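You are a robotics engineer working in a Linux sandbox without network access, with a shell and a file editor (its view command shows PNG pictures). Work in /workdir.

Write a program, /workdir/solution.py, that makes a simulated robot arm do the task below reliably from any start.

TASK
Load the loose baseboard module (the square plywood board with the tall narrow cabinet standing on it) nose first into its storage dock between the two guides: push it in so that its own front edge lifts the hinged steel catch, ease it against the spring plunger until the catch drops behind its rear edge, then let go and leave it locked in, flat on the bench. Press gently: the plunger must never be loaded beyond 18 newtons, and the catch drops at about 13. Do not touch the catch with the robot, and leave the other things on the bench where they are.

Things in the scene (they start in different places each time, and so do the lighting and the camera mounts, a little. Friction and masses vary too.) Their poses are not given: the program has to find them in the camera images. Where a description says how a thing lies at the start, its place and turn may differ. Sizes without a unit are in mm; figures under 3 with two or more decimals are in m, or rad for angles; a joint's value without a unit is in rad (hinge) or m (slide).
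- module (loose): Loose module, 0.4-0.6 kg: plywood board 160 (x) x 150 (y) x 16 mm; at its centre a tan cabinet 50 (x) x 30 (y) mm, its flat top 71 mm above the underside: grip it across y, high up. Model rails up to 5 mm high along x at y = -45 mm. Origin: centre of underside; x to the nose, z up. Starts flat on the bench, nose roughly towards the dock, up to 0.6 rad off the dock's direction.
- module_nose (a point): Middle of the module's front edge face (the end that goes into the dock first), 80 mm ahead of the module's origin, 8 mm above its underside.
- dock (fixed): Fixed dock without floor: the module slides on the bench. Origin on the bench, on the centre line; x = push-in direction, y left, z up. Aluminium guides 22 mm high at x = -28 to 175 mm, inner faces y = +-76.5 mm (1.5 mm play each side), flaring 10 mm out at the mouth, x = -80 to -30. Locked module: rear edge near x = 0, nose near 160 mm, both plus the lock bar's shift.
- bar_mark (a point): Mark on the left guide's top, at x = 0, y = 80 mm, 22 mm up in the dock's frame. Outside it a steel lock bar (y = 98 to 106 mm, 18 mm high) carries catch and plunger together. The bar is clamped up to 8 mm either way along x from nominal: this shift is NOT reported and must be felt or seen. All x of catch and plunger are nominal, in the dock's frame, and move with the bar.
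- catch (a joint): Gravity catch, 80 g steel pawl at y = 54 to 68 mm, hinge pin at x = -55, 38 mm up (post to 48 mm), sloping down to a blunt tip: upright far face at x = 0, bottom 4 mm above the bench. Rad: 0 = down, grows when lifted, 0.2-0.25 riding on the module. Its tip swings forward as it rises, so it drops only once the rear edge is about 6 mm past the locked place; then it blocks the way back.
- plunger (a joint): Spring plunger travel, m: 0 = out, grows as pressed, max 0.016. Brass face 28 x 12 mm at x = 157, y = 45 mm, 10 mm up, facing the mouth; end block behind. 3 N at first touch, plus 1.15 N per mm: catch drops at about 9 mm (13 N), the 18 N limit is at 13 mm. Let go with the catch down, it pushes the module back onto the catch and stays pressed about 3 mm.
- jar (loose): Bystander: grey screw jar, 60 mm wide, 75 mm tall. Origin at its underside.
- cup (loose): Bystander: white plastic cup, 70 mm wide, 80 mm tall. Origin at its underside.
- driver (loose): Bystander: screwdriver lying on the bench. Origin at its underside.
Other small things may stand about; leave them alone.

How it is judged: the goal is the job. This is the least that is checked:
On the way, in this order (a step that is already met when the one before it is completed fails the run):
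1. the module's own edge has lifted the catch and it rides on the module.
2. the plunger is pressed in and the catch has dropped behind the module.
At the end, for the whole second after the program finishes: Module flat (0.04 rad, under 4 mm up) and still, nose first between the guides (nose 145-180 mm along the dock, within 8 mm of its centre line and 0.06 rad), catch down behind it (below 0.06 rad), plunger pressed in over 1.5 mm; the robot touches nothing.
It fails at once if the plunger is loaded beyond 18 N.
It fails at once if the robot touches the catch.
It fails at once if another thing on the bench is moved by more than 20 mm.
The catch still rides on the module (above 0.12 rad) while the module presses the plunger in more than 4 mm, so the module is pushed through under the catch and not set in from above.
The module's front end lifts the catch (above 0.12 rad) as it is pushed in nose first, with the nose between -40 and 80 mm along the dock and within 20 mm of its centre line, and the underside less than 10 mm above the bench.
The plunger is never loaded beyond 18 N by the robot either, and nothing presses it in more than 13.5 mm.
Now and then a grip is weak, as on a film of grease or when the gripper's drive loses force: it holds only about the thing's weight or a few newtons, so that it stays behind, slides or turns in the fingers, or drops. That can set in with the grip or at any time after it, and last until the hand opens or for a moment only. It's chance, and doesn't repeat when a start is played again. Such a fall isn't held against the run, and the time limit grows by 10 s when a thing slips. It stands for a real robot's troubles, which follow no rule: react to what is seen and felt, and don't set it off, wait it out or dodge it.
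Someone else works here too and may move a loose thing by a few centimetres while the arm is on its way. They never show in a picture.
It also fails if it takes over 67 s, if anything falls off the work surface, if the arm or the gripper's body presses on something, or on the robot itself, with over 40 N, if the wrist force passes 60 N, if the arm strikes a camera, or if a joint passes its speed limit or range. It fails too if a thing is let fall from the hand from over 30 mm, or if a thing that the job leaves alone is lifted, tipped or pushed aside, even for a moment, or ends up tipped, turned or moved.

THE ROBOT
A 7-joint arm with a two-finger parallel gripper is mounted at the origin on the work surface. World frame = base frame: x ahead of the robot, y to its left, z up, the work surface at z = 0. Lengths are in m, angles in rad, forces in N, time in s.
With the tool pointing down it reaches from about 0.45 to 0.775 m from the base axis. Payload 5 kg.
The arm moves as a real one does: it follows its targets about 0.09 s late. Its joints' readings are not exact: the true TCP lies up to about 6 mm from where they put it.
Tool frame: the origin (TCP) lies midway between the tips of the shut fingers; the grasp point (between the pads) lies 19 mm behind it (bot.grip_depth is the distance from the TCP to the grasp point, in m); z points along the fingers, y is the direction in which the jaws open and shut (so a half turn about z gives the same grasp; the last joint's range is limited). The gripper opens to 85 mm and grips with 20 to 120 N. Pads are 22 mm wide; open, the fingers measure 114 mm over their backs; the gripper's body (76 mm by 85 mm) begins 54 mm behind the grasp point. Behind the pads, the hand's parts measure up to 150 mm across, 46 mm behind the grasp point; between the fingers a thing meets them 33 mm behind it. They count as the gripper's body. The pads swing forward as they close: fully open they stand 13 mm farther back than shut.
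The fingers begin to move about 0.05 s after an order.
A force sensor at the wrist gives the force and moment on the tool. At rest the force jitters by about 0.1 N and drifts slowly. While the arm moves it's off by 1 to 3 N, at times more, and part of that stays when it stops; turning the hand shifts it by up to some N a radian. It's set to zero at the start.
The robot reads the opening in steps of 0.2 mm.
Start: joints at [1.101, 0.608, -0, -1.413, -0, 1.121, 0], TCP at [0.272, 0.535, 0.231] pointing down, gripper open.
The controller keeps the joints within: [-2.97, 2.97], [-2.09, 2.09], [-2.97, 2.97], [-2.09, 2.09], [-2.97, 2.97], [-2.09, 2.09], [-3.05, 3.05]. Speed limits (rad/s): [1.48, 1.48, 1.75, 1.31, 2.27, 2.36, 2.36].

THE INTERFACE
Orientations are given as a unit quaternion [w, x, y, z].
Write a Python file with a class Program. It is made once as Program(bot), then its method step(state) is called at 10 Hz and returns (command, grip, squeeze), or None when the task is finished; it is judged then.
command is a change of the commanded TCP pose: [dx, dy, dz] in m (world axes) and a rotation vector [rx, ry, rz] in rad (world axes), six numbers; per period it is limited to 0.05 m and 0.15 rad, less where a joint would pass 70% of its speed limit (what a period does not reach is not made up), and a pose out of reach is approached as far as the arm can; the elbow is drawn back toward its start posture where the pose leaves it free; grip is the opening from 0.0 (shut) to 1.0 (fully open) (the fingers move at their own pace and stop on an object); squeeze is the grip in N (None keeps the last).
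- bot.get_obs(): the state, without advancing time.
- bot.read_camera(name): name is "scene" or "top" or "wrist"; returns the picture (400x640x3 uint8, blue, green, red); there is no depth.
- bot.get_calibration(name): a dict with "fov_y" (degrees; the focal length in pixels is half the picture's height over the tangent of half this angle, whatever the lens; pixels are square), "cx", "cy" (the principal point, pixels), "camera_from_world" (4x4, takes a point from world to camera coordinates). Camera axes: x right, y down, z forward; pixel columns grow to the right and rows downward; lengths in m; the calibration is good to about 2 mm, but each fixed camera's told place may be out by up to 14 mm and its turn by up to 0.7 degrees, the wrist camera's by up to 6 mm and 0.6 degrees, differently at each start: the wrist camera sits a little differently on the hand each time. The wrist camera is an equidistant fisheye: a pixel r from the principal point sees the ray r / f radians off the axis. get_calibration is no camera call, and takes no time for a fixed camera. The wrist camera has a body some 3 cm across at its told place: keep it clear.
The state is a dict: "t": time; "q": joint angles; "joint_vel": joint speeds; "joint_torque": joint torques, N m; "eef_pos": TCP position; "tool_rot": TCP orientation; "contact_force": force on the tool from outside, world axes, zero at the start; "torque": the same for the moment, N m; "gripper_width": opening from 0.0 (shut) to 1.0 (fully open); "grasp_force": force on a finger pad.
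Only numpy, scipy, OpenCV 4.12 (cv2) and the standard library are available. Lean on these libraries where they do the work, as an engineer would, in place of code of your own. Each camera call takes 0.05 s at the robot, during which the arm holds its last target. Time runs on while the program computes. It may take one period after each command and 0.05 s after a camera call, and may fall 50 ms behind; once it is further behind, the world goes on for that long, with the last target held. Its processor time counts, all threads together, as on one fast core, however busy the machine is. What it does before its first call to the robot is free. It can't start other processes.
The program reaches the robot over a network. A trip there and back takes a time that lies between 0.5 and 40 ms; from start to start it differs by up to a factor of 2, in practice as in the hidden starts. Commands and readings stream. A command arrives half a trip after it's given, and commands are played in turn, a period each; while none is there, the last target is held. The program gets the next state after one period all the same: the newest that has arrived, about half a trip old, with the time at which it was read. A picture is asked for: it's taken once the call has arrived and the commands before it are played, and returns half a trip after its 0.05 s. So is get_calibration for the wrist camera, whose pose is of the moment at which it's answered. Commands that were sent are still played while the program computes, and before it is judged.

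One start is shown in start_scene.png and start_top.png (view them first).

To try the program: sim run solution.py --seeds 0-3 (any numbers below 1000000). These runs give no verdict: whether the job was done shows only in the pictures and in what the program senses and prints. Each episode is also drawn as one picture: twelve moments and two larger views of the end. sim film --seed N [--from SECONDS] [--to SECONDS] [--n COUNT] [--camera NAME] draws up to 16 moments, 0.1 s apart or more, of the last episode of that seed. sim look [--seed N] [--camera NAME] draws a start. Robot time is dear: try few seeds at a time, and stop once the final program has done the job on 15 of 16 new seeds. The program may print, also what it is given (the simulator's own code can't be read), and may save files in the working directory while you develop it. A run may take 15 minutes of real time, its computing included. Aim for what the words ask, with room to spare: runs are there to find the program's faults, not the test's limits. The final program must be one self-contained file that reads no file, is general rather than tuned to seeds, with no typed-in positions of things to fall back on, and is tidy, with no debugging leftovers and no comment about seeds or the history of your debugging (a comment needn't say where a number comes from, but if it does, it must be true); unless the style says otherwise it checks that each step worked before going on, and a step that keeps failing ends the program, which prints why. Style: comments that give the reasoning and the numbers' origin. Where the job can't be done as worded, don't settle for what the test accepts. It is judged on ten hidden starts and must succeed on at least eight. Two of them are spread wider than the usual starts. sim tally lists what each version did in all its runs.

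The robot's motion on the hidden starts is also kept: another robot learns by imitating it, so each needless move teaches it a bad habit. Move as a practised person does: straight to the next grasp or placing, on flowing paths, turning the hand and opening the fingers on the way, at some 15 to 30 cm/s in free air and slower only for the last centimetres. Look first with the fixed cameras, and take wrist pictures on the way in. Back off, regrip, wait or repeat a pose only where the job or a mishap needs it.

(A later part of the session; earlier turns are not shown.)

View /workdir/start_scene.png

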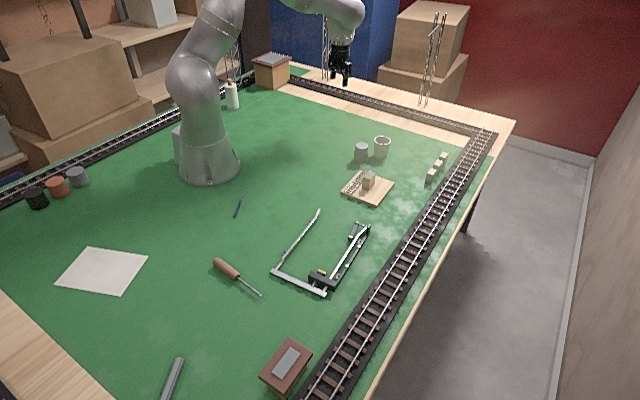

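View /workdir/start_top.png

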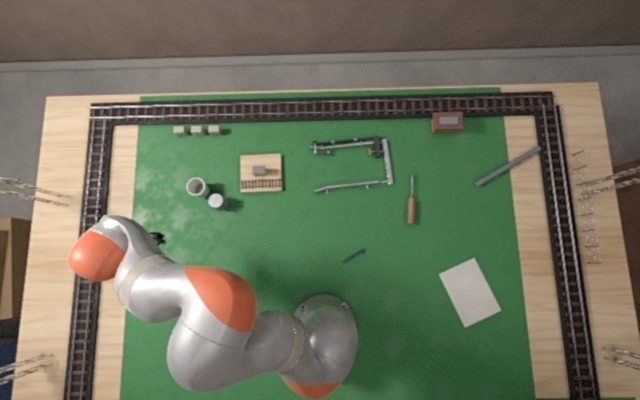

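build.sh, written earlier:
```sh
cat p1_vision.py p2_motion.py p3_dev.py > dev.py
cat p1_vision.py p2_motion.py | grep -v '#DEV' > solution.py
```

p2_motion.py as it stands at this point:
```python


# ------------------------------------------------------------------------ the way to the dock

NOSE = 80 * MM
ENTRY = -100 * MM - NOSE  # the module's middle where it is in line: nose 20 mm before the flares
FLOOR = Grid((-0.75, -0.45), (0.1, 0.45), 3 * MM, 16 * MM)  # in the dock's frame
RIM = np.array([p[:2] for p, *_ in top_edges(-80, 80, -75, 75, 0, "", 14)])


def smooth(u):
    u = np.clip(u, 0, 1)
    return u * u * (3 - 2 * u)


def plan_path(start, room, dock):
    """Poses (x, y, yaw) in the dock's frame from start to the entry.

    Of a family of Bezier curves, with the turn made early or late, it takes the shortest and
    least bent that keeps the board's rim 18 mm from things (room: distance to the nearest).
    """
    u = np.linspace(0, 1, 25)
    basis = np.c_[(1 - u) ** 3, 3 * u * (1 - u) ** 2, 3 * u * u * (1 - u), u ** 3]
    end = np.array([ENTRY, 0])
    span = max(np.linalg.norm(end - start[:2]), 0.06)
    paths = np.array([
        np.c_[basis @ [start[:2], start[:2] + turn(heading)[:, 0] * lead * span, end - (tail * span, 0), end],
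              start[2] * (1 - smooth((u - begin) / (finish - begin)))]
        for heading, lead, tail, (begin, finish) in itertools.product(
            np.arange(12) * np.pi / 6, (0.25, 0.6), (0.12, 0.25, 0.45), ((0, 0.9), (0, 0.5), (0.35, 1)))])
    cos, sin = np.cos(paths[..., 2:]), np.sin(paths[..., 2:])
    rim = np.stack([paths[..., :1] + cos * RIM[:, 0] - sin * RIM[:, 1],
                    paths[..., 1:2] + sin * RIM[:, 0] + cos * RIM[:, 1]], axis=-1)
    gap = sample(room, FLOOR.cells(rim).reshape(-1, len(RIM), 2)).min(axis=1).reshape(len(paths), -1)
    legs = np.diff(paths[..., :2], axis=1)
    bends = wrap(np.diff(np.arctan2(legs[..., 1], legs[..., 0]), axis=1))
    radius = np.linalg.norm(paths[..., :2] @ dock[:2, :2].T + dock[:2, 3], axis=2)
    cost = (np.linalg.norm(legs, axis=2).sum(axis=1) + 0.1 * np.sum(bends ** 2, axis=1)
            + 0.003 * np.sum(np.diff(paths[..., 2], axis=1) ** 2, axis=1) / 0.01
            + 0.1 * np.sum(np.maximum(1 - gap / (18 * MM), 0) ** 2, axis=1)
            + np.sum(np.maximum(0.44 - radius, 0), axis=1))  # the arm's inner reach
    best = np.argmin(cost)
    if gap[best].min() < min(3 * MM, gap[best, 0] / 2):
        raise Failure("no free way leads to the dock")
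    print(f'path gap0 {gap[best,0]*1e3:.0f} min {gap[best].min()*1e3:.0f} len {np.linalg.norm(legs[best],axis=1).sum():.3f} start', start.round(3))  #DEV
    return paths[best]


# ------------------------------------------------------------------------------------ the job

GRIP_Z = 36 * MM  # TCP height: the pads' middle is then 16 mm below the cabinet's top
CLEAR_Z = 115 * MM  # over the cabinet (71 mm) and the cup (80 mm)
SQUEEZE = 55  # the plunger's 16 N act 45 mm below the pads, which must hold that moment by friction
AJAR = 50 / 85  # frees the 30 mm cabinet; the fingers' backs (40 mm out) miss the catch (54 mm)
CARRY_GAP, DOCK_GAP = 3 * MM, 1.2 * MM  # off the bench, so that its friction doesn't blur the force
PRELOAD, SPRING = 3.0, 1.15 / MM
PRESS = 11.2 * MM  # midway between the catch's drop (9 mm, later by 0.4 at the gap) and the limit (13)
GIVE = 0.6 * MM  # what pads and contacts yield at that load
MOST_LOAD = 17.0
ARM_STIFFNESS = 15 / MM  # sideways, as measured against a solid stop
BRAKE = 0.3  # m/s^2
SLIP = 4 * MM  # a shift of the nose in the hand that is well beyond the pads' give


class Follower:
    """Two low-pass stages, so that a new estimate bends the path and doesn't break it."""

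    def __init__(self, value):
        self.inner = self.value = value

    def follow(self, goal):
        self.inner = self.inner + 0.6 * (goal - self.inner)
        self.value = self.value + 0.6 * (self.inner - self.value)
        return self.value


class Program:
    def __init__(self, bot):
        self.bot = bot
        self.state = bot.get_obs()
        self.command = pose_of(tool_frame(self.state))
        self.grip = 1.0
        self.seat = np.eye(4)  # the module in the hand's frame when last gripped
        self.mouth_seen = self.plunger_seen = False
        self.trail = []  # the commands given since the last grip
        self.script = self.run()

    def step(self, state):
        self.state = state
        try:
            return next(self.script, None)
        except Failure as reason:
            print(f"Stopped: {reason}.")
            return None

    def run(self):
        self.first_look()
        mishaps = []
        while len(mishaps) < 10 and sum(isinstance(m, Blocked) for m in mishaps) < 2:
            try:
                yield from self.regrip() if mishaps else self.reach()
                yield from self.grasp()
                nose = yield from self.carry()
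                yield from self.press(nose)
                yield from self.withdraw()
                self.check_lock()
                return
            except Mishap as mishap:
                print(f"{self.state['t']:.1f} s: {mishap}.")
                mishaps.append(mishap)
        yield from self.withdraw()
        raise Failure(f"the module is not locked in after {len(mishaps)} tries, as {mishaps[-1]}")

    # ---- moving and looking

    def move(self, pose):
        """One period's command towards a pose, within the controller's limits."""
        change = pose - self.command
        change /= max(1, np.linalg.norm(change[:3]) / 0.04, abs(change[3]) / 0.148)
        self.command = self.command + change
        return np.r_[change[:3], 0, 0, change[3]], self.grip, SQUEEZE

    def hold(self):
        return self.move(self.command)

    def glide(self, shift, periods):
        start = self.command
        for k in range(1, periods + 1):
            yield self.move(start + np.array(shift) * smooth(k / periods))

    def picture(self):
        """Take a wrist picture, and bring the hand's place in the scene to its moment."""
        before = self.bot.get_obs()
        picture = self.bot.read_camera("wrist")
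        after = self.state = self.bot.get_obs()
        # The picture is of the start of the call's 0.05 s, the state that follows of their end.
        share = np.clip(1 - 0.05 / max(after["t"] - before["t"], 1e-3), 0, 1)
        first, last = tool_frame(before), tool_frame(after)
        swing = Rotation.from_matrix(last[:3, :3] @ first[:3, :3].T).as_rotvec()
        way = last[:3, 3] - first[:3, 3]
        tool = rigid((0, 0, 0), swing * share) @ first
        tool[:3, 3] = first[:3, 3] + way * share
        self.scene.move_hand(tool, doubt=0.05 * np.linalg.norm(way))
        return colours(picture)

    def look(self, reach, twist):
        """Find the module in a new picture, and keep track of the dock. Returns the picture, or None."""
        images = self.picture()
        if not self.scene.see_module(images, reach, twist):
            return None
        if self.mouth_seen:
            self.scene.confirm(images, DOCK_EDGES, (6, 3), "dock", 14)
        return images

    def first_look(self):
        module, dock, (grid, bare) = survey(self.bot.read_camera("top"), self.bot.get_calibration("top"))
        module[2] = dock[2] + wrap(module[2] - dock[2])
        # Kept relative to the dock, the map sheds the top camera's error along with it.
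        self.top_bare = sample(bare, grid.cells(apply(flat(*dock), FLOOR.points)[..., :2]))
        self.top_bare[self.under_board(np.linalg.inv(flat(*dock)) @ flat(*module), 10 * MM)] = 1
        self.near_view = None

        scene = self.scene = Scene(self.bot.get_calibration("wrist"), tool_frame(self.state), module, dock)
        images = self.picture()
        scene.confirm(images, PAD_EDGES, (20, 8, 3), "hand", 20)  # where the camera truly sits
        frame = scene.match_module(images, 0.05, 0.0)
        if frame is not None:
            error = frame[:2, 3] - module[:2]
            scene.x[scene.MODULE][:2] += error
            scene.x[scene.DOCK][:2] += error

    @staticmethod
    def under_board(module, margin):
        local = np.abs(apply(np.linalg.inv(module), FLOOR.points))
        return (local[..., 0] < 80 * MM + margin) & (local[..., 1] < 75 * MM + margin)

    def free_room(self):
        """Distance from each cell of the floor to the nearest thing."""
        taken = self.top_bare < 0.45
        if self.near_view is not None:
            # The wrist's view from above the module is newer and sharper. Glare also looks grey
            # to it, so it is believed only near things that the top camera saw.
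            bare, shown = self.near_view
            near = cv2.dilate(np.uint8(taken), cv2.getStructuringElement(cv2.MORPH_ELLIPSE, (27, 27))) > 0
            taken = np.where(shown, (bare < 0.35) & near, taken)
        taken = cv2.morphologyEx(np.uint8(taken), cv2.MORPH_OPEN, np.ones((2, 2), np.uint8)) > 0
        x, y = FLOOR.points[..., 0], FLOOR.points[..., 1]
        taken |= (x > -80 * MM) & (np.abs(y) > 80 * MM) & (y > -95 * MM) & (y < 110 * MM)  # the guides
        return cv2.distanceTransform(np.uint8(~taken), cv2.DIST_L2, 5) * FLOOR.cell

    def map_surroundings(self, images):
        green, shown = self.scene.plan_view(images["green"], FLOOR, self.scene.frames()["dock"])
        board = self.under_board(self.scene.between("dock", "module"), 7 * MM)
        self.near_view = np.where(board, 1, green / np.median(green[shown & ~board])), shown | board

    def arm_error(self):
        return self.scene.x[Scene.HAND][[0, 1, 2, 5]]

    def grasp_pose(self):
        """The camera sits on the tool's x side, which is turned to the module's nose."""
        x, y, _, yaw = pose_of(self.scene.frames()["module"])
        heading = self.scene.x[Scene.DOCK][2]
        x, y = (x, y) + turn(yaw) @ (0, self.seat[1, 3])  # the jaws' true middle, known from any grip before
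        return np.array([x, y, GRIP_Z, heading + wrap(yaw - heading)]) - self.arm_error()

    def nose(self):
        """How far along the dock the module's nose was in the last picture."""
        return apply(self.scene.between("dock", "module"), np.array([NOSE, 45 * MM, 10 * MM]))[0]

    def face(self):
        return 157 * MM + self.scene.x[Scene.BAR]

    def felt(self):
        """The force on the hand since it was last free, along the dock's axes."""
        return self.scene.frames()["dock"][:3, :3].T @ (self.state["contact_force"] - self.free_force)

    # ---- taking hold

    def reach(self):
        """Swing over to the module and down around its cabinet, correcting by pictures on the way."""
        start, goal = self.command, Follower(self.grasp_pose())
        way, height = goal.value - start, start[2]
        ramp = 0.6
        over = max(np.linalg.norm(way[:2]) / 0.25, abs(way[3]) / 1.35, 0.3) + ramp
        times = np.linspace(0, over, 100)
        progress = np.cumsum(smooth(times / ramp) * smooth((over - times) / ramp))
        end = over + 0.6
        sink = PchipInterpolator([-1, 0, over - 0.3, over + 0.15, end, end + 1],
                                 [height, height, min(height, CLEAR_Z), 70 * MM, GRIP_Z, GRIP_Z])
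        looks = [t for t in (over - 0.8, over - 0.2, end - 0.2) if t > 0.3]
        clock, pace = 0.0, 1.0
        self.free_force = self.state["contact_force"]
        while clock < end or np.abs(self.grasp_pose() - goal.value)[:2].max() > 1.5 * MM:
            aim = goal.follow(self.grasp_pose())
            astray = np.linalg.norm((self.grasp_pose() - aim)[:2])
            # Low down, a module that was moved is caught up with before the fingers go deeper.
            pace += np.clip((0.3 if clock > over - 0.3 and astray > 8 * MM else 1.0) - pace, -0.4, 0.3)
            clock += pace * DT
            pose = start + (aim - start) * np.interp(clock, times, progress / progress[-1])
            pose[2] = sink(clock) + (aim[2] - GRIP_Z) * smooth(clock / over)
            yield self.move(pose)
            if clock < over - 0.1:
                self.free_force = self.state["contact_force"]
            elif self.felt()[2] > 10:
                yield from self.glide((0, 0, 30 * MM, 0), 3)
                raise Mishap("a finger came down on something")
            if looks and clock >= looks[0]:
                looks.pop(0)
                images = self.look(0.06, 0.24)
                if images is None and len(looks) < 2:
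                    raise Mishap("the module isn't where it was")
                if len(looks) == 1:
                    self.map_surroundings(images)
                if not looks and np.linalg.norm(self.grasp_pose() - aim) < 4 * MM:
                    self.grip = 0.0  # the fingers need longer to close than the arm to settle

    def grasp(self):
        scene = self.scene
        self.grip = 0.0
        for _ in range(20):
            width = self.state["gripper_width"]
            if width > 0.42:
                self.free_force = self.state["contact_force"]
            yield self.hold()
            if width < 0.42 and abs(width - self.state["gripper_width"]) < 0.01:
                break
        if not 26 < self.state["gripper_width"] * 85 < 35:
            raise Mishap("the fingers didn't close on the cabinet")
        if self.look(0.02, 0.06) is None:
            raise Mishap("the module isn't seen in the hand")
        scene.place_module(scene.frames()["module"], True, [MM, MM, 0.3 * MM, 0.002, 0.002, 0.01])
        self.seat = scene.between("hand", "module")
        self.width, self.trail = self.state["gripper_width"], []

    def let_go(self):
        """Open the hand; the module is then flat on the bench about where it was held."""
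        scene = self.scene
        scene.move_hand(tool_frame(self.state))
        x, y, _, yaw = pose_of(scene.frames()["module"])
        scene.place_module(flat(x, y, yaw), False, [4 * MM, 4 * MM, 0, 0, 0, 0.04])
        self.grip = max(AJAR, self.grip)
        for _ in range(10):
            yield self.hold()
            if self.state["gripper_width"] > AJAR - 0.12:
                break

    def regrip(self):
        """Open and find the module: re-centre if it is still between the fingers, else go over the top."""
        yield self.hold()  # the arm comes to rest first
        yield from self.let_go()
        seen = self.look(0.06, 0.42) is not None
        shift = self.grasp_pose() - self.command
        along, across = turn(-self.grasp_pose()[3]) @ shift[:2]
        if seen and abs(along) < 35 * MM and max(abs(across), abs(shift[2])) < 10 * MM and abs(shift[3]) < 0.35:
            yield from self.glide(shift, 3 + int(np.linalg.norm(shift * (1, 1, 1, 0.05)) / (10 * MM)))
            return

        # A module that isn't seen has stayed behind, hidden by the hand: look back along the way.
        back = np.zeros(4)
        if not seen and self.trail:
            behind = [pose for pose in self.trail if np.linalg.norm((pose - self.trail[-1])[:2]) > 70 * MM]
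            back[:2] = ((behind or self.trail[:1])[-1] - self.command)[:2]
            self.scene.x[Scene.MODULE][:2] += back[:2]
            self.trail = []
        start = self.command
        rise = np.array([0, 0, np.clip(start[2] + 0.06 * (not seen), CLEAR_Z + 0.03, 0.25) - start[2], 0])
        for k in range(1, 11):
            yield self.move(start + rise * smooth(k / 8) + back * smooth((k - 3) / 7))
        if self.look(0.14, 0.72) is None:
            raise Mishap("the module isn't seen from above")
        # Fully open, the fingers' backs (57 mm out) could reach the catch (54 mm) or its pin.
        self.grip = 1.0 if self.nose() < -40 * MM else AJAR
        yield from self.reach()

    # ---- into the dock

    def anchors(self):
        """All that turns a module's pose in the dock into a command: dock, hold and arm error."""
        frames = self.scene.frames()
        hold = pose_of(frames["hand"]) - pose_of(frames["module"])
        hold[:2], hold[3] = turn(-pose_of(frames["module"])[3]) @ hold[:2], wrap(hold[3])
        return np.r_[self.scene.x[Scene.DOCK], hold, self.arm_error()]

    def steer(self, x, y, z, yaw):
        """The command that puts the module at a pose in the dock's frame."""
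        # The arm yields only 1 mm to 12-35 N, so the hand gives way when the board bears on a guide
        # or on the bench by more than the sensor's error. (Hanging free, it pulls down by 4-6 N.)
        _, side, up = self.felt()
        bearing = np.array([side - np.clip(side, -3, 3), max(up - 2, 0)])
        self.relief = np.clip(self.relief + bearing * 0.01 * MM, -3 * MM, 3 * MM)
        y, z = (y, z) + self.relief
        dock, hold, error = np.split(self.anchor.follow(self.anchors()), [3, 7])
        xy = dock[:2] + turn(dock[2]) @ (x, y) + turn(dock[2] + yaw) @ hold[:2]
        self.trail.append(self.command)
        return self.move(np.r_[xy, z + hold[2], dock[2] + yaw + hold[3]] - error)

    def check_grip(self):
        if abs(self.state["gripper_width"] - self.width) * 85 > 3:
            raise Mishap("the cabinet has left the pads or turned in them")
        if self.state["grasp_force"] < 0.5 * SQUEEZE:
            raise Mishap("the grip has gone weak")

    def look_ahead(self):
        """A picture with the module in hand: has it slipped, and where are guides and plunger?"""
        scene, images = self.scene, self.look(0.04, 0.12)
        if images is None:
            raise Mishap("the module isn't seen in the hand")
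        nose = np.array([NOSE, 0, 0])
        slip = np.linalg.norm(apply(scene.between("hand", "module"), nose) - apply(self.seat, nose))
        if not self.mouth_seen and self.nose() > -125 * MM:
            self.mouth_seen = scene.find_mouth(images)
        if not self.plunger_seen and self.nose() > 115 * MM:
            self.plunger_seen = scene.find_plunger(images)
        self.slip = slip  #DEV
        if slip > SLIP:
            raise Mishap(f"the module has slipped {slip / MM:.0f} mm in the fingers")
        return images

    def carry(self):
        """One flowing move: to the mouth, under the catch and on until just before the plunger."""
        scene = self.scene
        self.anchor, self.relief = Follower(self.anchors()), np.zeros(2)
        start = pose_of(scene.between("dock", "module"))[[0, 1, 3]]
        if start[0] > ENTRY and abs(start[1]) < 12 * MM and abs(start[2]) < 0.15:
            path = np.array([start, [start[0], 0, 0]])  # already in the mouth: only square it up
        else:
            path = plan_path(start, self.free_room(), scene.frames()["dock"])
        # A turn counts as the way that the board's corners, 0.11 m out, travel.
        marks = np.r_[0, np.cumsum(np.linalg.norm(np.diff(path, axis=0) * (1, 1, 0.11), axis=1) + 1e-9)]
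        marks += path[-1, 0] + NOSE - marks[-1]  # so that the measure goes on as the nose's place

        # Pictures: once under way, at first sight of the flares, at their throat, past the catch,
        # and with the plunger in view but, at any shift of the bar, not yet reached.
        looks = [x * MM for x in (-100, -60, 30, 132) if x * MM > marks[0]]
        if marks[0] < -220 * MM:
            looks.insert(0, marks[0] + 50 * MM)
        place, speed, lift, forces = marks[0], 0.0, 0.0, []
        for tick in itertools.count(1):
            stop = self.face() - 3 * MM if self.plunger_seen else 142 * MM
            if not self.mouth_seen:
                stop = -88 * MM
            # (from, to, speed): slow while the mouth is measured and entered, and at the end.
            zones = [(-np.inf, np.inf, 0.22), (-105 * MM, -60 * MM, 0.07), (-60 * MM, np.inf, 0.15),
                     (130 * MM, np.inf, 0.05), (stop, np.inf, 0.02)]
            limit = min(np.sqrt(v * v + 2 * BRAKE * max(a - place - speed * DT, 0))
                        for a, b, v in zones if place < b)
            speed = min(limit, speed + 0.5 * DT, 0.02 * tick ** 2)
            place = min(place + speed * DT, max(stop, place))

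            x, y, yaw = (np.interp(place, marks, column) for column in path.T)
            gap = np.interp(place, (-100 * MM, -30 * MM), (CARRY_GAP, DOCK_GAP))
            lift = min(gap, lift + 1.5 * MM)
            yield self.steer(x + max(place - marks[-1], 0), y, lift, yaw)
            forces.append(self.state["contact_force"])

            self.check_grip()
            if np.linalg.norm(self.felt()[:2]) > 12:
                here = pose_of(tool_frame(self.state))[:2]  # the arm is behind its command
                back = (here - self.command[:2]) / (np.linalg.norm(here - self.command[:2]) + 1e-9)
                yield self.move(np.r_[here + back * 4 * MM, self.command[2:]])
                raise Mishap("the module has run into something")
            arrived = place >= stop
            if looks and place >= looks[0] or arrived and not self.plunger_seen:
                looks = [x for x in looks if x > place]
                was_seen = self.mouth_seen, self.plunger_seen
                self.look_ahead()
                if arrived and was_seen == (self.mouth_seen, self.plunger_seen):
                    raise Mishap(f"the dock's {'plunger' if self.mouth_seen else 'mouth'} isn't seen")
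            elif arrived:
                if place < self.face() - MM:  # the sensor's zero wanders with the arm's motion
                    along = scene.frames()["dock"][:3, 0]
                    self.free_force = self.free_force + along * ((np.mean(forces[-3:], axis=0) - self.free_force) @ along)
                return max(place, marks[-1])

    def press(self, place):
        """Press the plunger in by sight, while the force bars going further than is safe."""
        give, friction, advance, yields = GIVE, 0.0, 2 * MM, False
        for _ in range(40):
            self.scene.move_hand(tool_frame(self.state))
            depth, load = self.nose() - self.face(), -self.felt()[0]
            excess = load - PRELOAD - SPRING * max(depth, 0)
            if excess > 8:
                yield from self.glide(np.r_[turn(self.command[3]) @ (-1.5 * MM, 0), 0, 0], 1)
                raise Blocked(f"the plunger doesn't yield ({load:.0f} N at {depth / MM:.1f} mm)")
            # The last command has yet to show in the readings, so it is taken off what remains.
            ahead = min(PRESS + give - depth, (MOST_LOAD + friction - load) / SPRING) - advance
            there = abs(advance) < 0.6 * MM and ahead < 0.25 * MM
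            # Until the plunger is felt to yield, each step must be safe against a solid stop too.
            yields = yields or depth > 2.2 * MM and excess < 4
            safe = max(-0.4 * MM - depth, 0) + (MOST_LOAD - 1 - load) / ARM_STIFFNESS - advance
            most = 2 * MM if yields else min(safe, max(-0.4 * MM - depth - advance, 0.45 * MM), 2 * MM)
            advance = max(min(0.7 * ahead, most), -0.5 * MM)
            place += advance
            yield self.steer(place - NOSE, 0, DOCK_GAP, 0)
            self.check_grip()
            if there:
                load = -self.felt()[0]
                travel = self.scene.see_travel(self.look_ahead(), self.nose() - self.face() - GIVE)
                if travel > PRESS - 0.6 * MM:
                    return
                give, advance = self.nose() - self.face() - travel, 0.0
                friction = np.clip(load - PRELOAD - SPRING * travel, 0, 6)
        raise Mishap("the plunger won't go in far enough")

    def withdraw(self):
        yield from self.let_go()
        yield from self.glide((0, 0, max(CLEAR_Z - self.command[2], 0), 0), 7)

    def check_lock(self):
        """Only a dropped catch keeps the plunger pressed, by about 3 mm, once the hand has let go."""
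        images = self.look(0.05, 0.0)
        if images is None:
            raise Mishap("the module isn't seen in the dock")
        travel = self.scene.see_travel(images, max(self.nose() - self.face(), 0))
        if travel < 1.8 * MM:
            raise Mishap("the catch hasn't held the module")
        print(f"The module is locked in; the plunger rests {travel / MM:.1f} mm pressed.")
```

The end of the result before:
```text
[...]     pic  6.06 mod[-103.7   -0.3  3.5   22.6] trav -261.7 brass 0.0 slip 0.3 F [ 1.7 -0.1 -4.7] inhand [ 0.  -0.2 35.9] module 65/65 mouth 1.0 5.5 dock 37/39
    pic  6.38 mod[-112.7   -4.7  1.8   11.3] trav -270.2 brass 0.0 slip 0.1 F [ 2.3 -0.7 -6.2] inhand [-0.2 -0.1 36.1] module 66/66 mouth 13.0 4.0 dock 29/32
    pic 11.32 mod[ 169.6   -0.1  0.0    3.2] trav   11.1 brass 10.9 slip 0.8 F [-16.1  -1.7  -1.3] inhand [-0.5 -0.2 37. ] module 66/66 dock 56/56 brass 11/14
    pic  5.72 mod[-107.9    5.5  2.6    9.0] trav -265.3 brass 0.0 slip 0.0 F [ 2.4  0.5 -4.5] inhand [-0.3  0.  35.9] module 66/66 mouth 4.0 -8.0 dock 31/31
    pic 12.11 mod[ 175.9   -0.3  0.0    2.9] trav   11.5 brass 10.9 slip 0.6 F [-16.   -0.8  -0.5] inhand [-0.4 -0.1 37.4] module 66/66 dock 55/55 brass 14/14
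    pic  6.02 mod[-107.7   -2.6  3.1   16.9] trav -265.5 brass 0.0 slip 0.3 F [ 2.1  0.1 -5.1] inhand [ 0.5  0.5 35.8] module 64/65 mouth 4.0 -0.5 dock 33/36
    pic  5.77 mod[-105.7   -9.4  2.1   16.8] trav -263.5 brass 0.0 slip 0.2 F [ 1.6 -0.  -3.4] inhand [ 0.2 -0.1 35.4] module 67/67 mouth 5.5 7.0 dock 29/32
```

```bash
cd /workdir; python3 - <<'E'
def rep(a,b):
    global s
    assert a in s,a
    s=s.replace(a,b)
s=open('p2_motion.py').read()
rep('''    def move(self, pose):
        """One period's command towards a pose, within the controller's limits."""
        change = pose - self.command
        change /= max(1, np.linalg.norm(change[:3]) / 0.04, abs(change[3]) / 0.148)
        self.command = self.command + change
        return np.r_[change[:3], 0, 0, change[3]], self.grip, SQUEEZE
''','''    def move(self, pose, lean=None):
        """One period's command towards a pose, within the controller's limits."""
        before = Rotation.from_euler("ZX", (self.command[3], -self.lean))
        change = pose - self.command
        change /= max(1, np.linalg.norm(change[:3]) / 0.04, abs(change[3]) / 0.145)
        self.command = self.command + change
        self.lean = self.lean if lean is None else lean
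        swing = Rotation.from_euler("ZX", (self.command[3], -self.lean)) * before.inv()
        return np.r_[change[:3], swing.as_rotvec()], self.grip, SQUEEZE
''')
rep("        self.grip = 1.0\n        self.seat","        self.lean = 0.0  # of the hand to its left, about its heading\n        self.grip = 1.0\n        self.seat")
rep('''        frames = self.scene.frames()
        hold = pose_of(frames["hand"]) - pose_of(frames["module"])
        hold[:2], hold[3] = turn(-pose_of(frames["module"])[3]) @ hold[:2], wrap(hold[3])
''','''        frames, tool = self.scene.frames(), self.scene.tool
        hold = pose_of(frames["hand"]) - pose_of(frames["module"])
        upright = flat(0, 0, pose_of(tool)[3])[:3, :3] @ np.diag([1, -1, -1]) @ tool[:3, :3].T
        hold[:3] = upright @ hold[:3]  # as it would be without the lean
        hold[:2], hold[3] = turn(-pose_of(frames["module"])[3]) @ hold[:2], wrap(hold[3])
''')
rep('''        self.trail.append(self.command)
        return self.move(np.r_[xy, z + hold[2], dock[2] + yaw + hold[3]] - error)
''','''        pose = np.r_[xy, z + hold[2], dock[2] + yaw + hold[3]] - error

        # A dock close to the base is beyond the folded elbow with the tool upright. Leaning the hand
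        # outward about the board's left edge moves the wrist, 0.33 m above that edge, back into reach.
        outward = (turn(-pose[3]) @ pose[:2])[1] / np.linalg.norm(pose[:2])
        lean = max(INNER_REACH - np.linalg.norm(pose[:2]), 0) / (0.33 * max(outward, 0.5))
        if lean > MOST_LEAN:
            raise Failure("the way into the dock is too close to the arm's base")
        pose[:3] += lean * np.r_[turn(pose[3]) @ (0, hold[2] - 8 * MM), 75 * MM]
        self.trail.append(self.command)
        return self.move(pose, lean)
''')
rep('''BRAKE = 0.3''','''INNER_REACH = 0.416  # the elbow is at its limit with the wrist 0.412 m from the base's axis
MOST_LEAN = 0.11  # the underside's middle is then 9.5 mm off the bench
BRAKE = 0.3''')
rep('''        yield self.hold()  # the arm comes to rest first
''','''        yield self.hold()  # the arm comes to rest first
        if self.lean > 0.03:
            raise Failure("the module is too close to the arm's base to be gripped anew")
''')
rep('''        if start[0] > ENTRY and abs(start[1]) < 12 * MM and abs(start[2]) < 0.15:''','''        if start[0] > ENTRY and abs(self.nose_offset()) < 12 * MM and abs(start[2]) < 0.3:''')
rep('''    def face(self):''','''    def nose_offset(self):
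        return apply(self.scene.between("dock", "module"), np.array([NOSE, 0, 8 * MM]))[1]

    def face(self):''')
rep('''            speed = min(limit, speed + 0.5 * DT, 0.02 * tick ** 2)
''','''            # The flares narrow by 1 in 5: the nose goes in no further than its side error allows.
            scene.move_hand(tool_frame(self.state))
            if max(marks[-1], -95 * MM) < place < -25 * MM and (
                    abs(self.nose_offset()) > 2 * MM + (-30 * MM - place) / 5):
                limit, waited = 0.0, waited + 1
                if waited > 10:
                    raise Mishap("the nose can't be brought onto the dock's centre line")
            speed = min(limit, speed + 0.5 * DT, 0.02 * tick ** 2)
''')
rep("place, speed, lift, forces = marks[0], 0.0, 0.0, []","place, speed, lift, waited, forces = marks[0], 0.0, 0.0, 0, []")
open('p2_motion.py','w').write(s)
s=open('p3_dev.py').read()
rep("cpu=t,","cpu=t, lean=s.lean,")
rep("'q7max',","'lean %.3f' % max(l['lean'] for l in s.log), 'q7max',")
open('p3_dev.py','w').write(s)
E
sh build.sh; sim run dev.py --seeds 60,35,34 > out.txt; cut -c1-180 out.txt
```

```text
seed 60: ran (14.19 s, 0.17 s of it while the program computed)
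  peaks (forces smoothed over 0.04 s; joint_speed as a share of its limit): {'wrist_N': 16.08, 'joint_speed': 0.49}
  printed:
    pic  0.36 mod[-299.5  243.3  0.0 -315.0] trav -446.5 brass 0.0 slip 0.0 F [0. 0. 0.] inhand [-118.4  409.6  231.3] hand 32/32
    pic  2.34 mod[-296.1  249.9  0.0 -307.9] trav -443.2 brass 0.0 slip 0.0 F [ 5.6  3.  -1.3] inhand [113.8 -28.6 150.3] module 103/110
    pic  3.02 mod[-296.1  251.3 -0.0 -309.4] trav -443.2 brass 0.0 slip 0.0 F [-0.6  1.4 -1.8] inhand [  2.8  -7.3 112.8] module 88/88
    pic  3.71 mod[-295.8  251.7 -0.0 -304.7] trav -443.0 brass 0.0 slip 0.0 F [-1.7  0.5 -2.6] inhand [-0.3 -0.2 50.9] module 72/72
    path gap0 96 min 24 len 0.328 start [-0.375  0.251 -0.306]
    pic  4.59 mod[-295.3  251.5  0.0 -305.5] trav -442.5 brass 0.0 slip 0.0 F [-0.2 -0.2  2.7] inhand [-0.1 -0.3 35.7] module 70/70
    pic  5.17 mod[-249.7  226.5  2.9 -268.9] trav -397.7 brass 0.0 slip 0.1 F [ 4.9 -4.1 -5. ] inhand [-0.1 -0.3 35.7] module 69/69
    pic  6.86 mod[ -97.7   -9.7 11.1    9.6] trav -255.1 brass 0.0 slip 0.1 F [ 1.8 -1.  -4.7] inhand [-0.1 -0.3 35.6] module 69/69 mouth -2.0 8.5 dock 35/36
    pic  7.54 mod[ -55.0   -1.3  4.8    2.0] trav -212.1 brass 0.0 slip 0.2 F [ 2.1 -0.3 -5.1] inhand [-0.1 -0.2 35.5] module 69/69 dock 67/70
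    pic  8.22 mod[  28.7   -0.5  0.9   -1.0] trav -128.3 brass 0.0 slip 0.2 F [ 3.5  0.2 -5.5] inhand [-0.  -0.2 35.5] module 55/69 dock 99/102
    pic  9.21 mod[ 132.4   -0.6  0.9   -1.2] trav  -29.9 brass 0.0 slip 0.1 F [ 1.3 -0.5 -5.6] inhand [-0.  -0.2 35.7] module 69/69 dock 84/84 brass 36/36
    pic 11.89 mod[ 174.3   -0.4  0.0    3.6] trav   11.8 brass 11.4 slip 0.5 F [-16.3  -1.1  -1.7] inhand [-0.4 -0.3 36.5] module 69/69 dock 59/59 brass 14/14
    The module is locked in; the plunger rests 3.1 mm pressed.
    pic 12.88 mod[ 165.2   -0.1 -0.0  -14.0] trav    3.5 brass 3.1 slip 0.5 F [-0.9  0.3  1. ] inhand [-11.8   0.4 110.1] module 80/80 dock 74/74 brass 14/14
    /workdir/data/r_219673_10877.pkl bar 0.0053 gmax 56.0 lean 0.099 q7max 1.92 q4min -2.08
seed 35: ran (14.53 s, 0.19 s of it while the program computed)
  peaks (forces smoothed over 0.04 s; joint_speed as a share of its limit): {'wrist_N': 13.57, 'joint_speed': 0.49}; upsets: ['module was moved 22 mm at 1.7 s']
  printed:
    pic  0.34 mod[-251.5  197.2  0.0 -215.0] trav -400.7 brass 0.0 slip 0.0 F [0. 0. 0.] inhand [-139.   395.2  231.3] hand 32/32
    pic  2.22 mod[-221.2  201.3  0.0 -167.1] trav -371.8 brass 0.0 slip 0.0 F [ 3.2  3.3 -1.1] inhand [145.5   7.7 155.3] module 95/97
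    pic  2.88 mod[-220.5  202.5  0.0 -167.8] trav -371.1 brass 0.0 slip 0.0 F [ 0.7  2.  -3.1] inhand [  9.   -7.7 112. ] module 87/87
    pic  3.56 mod[-219.8  203.1 -0.0 -169.1] trav -370.3 brass 0.0 slip 0.0 F [-0.6  0.9 -3.2] inhand [ 0.4 -0.6 52.9] module 69/69
    path gap0 122 min 24 len 0.239 start [-0.299  0.203 -0.166]
    pic  4.22 mod[-219.2  202.8  0.0 -166.5] trav -369.8 brass 0.0 slip 0.0 F [-0.   0.3  3. ] inhand [ 0.3 -0.2 36. ] module 66/66
    pic  4.80 mod[-184.7  161.3  2.9 -139.2] trav -336.2 brass 0.0 slip 0.1 F [ 4.1 -6.3 -4.2] inhand [ 0.2 -0.2 36. ] module 66/66
    pic  6.07 mod[-100.9   -8.2  7.3   22.5] trav -259.0 brass 0.0 slip 0.2 F [ 1.7 -0.5 -4.2] inhand [ 0.1 -0.2 35.9] module 64/65 mouth 1.0 5.5 dock 39/40
    pic  6.63 mod[ -62.1   -0.8  2.7    2.7] trav -219.2 brass 0.0 slip 0.3 F [ 2.1 -0.2 -5.1] inhand [ 0.2 -0.1 35.8] module 62/65 dock 68/70
    pic  7.41 mod[  39.0   -0.1  0.6   -0.4] trav -118.0 brass 0.0 slip 0.3 F [ 4.2 -0.6 -4.3] inhand [ 0.1 -0.3 36.1] module 57/65 dock 95/95
    pic  8.38 mod[ 134.3   -0.2  0.6   -0.3] trav  -16.3 brass 0.0 slip 0.7 F [ 1.3 -0.6 -4.5] inhand [ 0.2 -0.3 36.5] module 65/65 dock 79/79 brass 32/36
    10.0 s: the plunger doesn't yield (13 N at 1.2 mm).
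    pic 10.35 mod[ 150.2    1.0 -0.0    6.1] trav   -0.7 brass 0.0 slip 0.7 F [0.4 0.1 0. ] inhand [-1.3 -1.1 39.5] module 65/65 dock 42/67
    pic 11.12 mod[ 150.4    0.8 -0.0    9.0] trav   -0.6 brass 0.0 slip 0.7 F [-0.6 -1.7  7.1] inhand [ 0.1 -0.3 35.4] module 65/65 dock 59/68
    12.3 s: the plunger doesn't yield (13 N at 1.2 mm).
    Stopped: the module is not locked in after 2 tries, as the plunger doesn't yield (13 N at 1.2 mm).
    /workdir/data/r_219667_10879.pkl bar -0.0064 gmax 56.0 lean 0.047 q7max 1.7 q4min -2.08
seed 34: ran (12.49 s, 0.2 s of it while the program computed)
  peaks (forces smoothed over 0.04 s; joint_speed as a share of its limit): {'wrist_N': 15.52, 'joint_speed': 0.42}
  printed:
    pic  0.37 mod[-245.2   75.8  0.0  470.0] trav -431.3 brass 0.0 slip 0.0 F [0. 0. 0.] inhand [-103.2  270.   231.3] hand 31/32
    pic  1.85 mod[-240.8   75.9  0.0  464.3] trav -426.4 brass 0.0 slip 0.0 F [ 4.3  3.7 -1.7] inhand [ 86.   54.  159.4] module 130/133
    pic  2.53 mod[-241.8   77.2 -0.0  469.7] trav -427.8 brass 0.0 slip 0.0 F [ 0.4  0.5 -2.6] inhand [  5.   -2.9 110.3] module 83/83
    pic  3.22 mod[-241.8   78.0 -0.0  470.7] trav -427.9 brass 0.0 slip 0.0 F [-1.  -0.8 -4.1] inhand [ 0.1 -0.7 50. ] module 67/67
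    path gap0 43 min 24 len 0.163 start [-0.321  0.078  0.471]
    pic  3.90 mod[-241.2   78.2  0.0  471.5] trav -427.4 brass 0.0 slip 0.0 F [-0.   0.3  3.3] inhand [ 0.2 -0.3 35.7] module 64/64
    pic  4.48 mod[-198.2   49.0  2.9  326.4] trav -373.8 brass 0.0 slip 0.1 F [ 4.  -3.7 -3.8] inhand [ 0.2 -0.2 35.7] module 64/64
    pic  5.47 mod[ -98.8   -9.1  3.4   28.0] trav -257.1 brass 0.0 slip 0.2 F [ 2.2  0.5 -4.4] inhand [ 0.2 -0.2 35.6] module 64/64 mouth -0.5 5.5 dock 37/40
    pic  6.05 mod[ -61.4   -0.7  1.9    1.1] trav -218.5 brass 0.0 slip 0.2 F [ 1.6  0.  -3.8] inhand [ 0.2 -0.2 35.5] module 64/64 dock 67/70
    pic  6.83 mod[  38.7   -0.1  1.0   -1.6] trav -118.2 brass 0.0 slip 0.3 F [ 3.6 -0.3 -4.1] inhand [ 0.1 -0.3 35.7] module 57/64 dock 93/93
    pic  7.82 mod[ 135.3   -0.3  1.1   -0.6] trav  -21.4 brass 0.0 slip 0.4 F [ 0.9 -0.4 -4.5] inhand [ 0.1 -0.2 35.9] module 64/64 dock 77/77 brass 36/36
    pic 10.20 mod[ 168.5   -0.3  0.0    3.6] trav   11.6 brass 11.1 slip 0.9 F [-16.1  -0.7  -0.4] inhand [-0.2 -0.3 37. ] module 64/64 dock 56/56 brass 14/14
    The module is locked in; the plunger rests 3.4 mm pressed.
    pic 11.18 mod[ 159.9   -0.1 -0.0  -11.8] trav    3.6 brass 3.4 slip 0.9 F [ 0.  -0.2  1.6] inhand [ -9.9   0.9 111.4] module 76/76 dock 72/72 brass 14/14
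    /workdir/data/r_219666_10883.pkl bar -0.0002 gmax 56.0 lean 0.000 q7max 1.68 q4min -2.07
seed 34 drawn, picture: /workdir/pics/film_43_34.png
seed 35 drawn, picture: /workdir/pics/film_43_35.png
seed 60 drawn, picture: /workdir/pics/film_43_60.png
3 run
```

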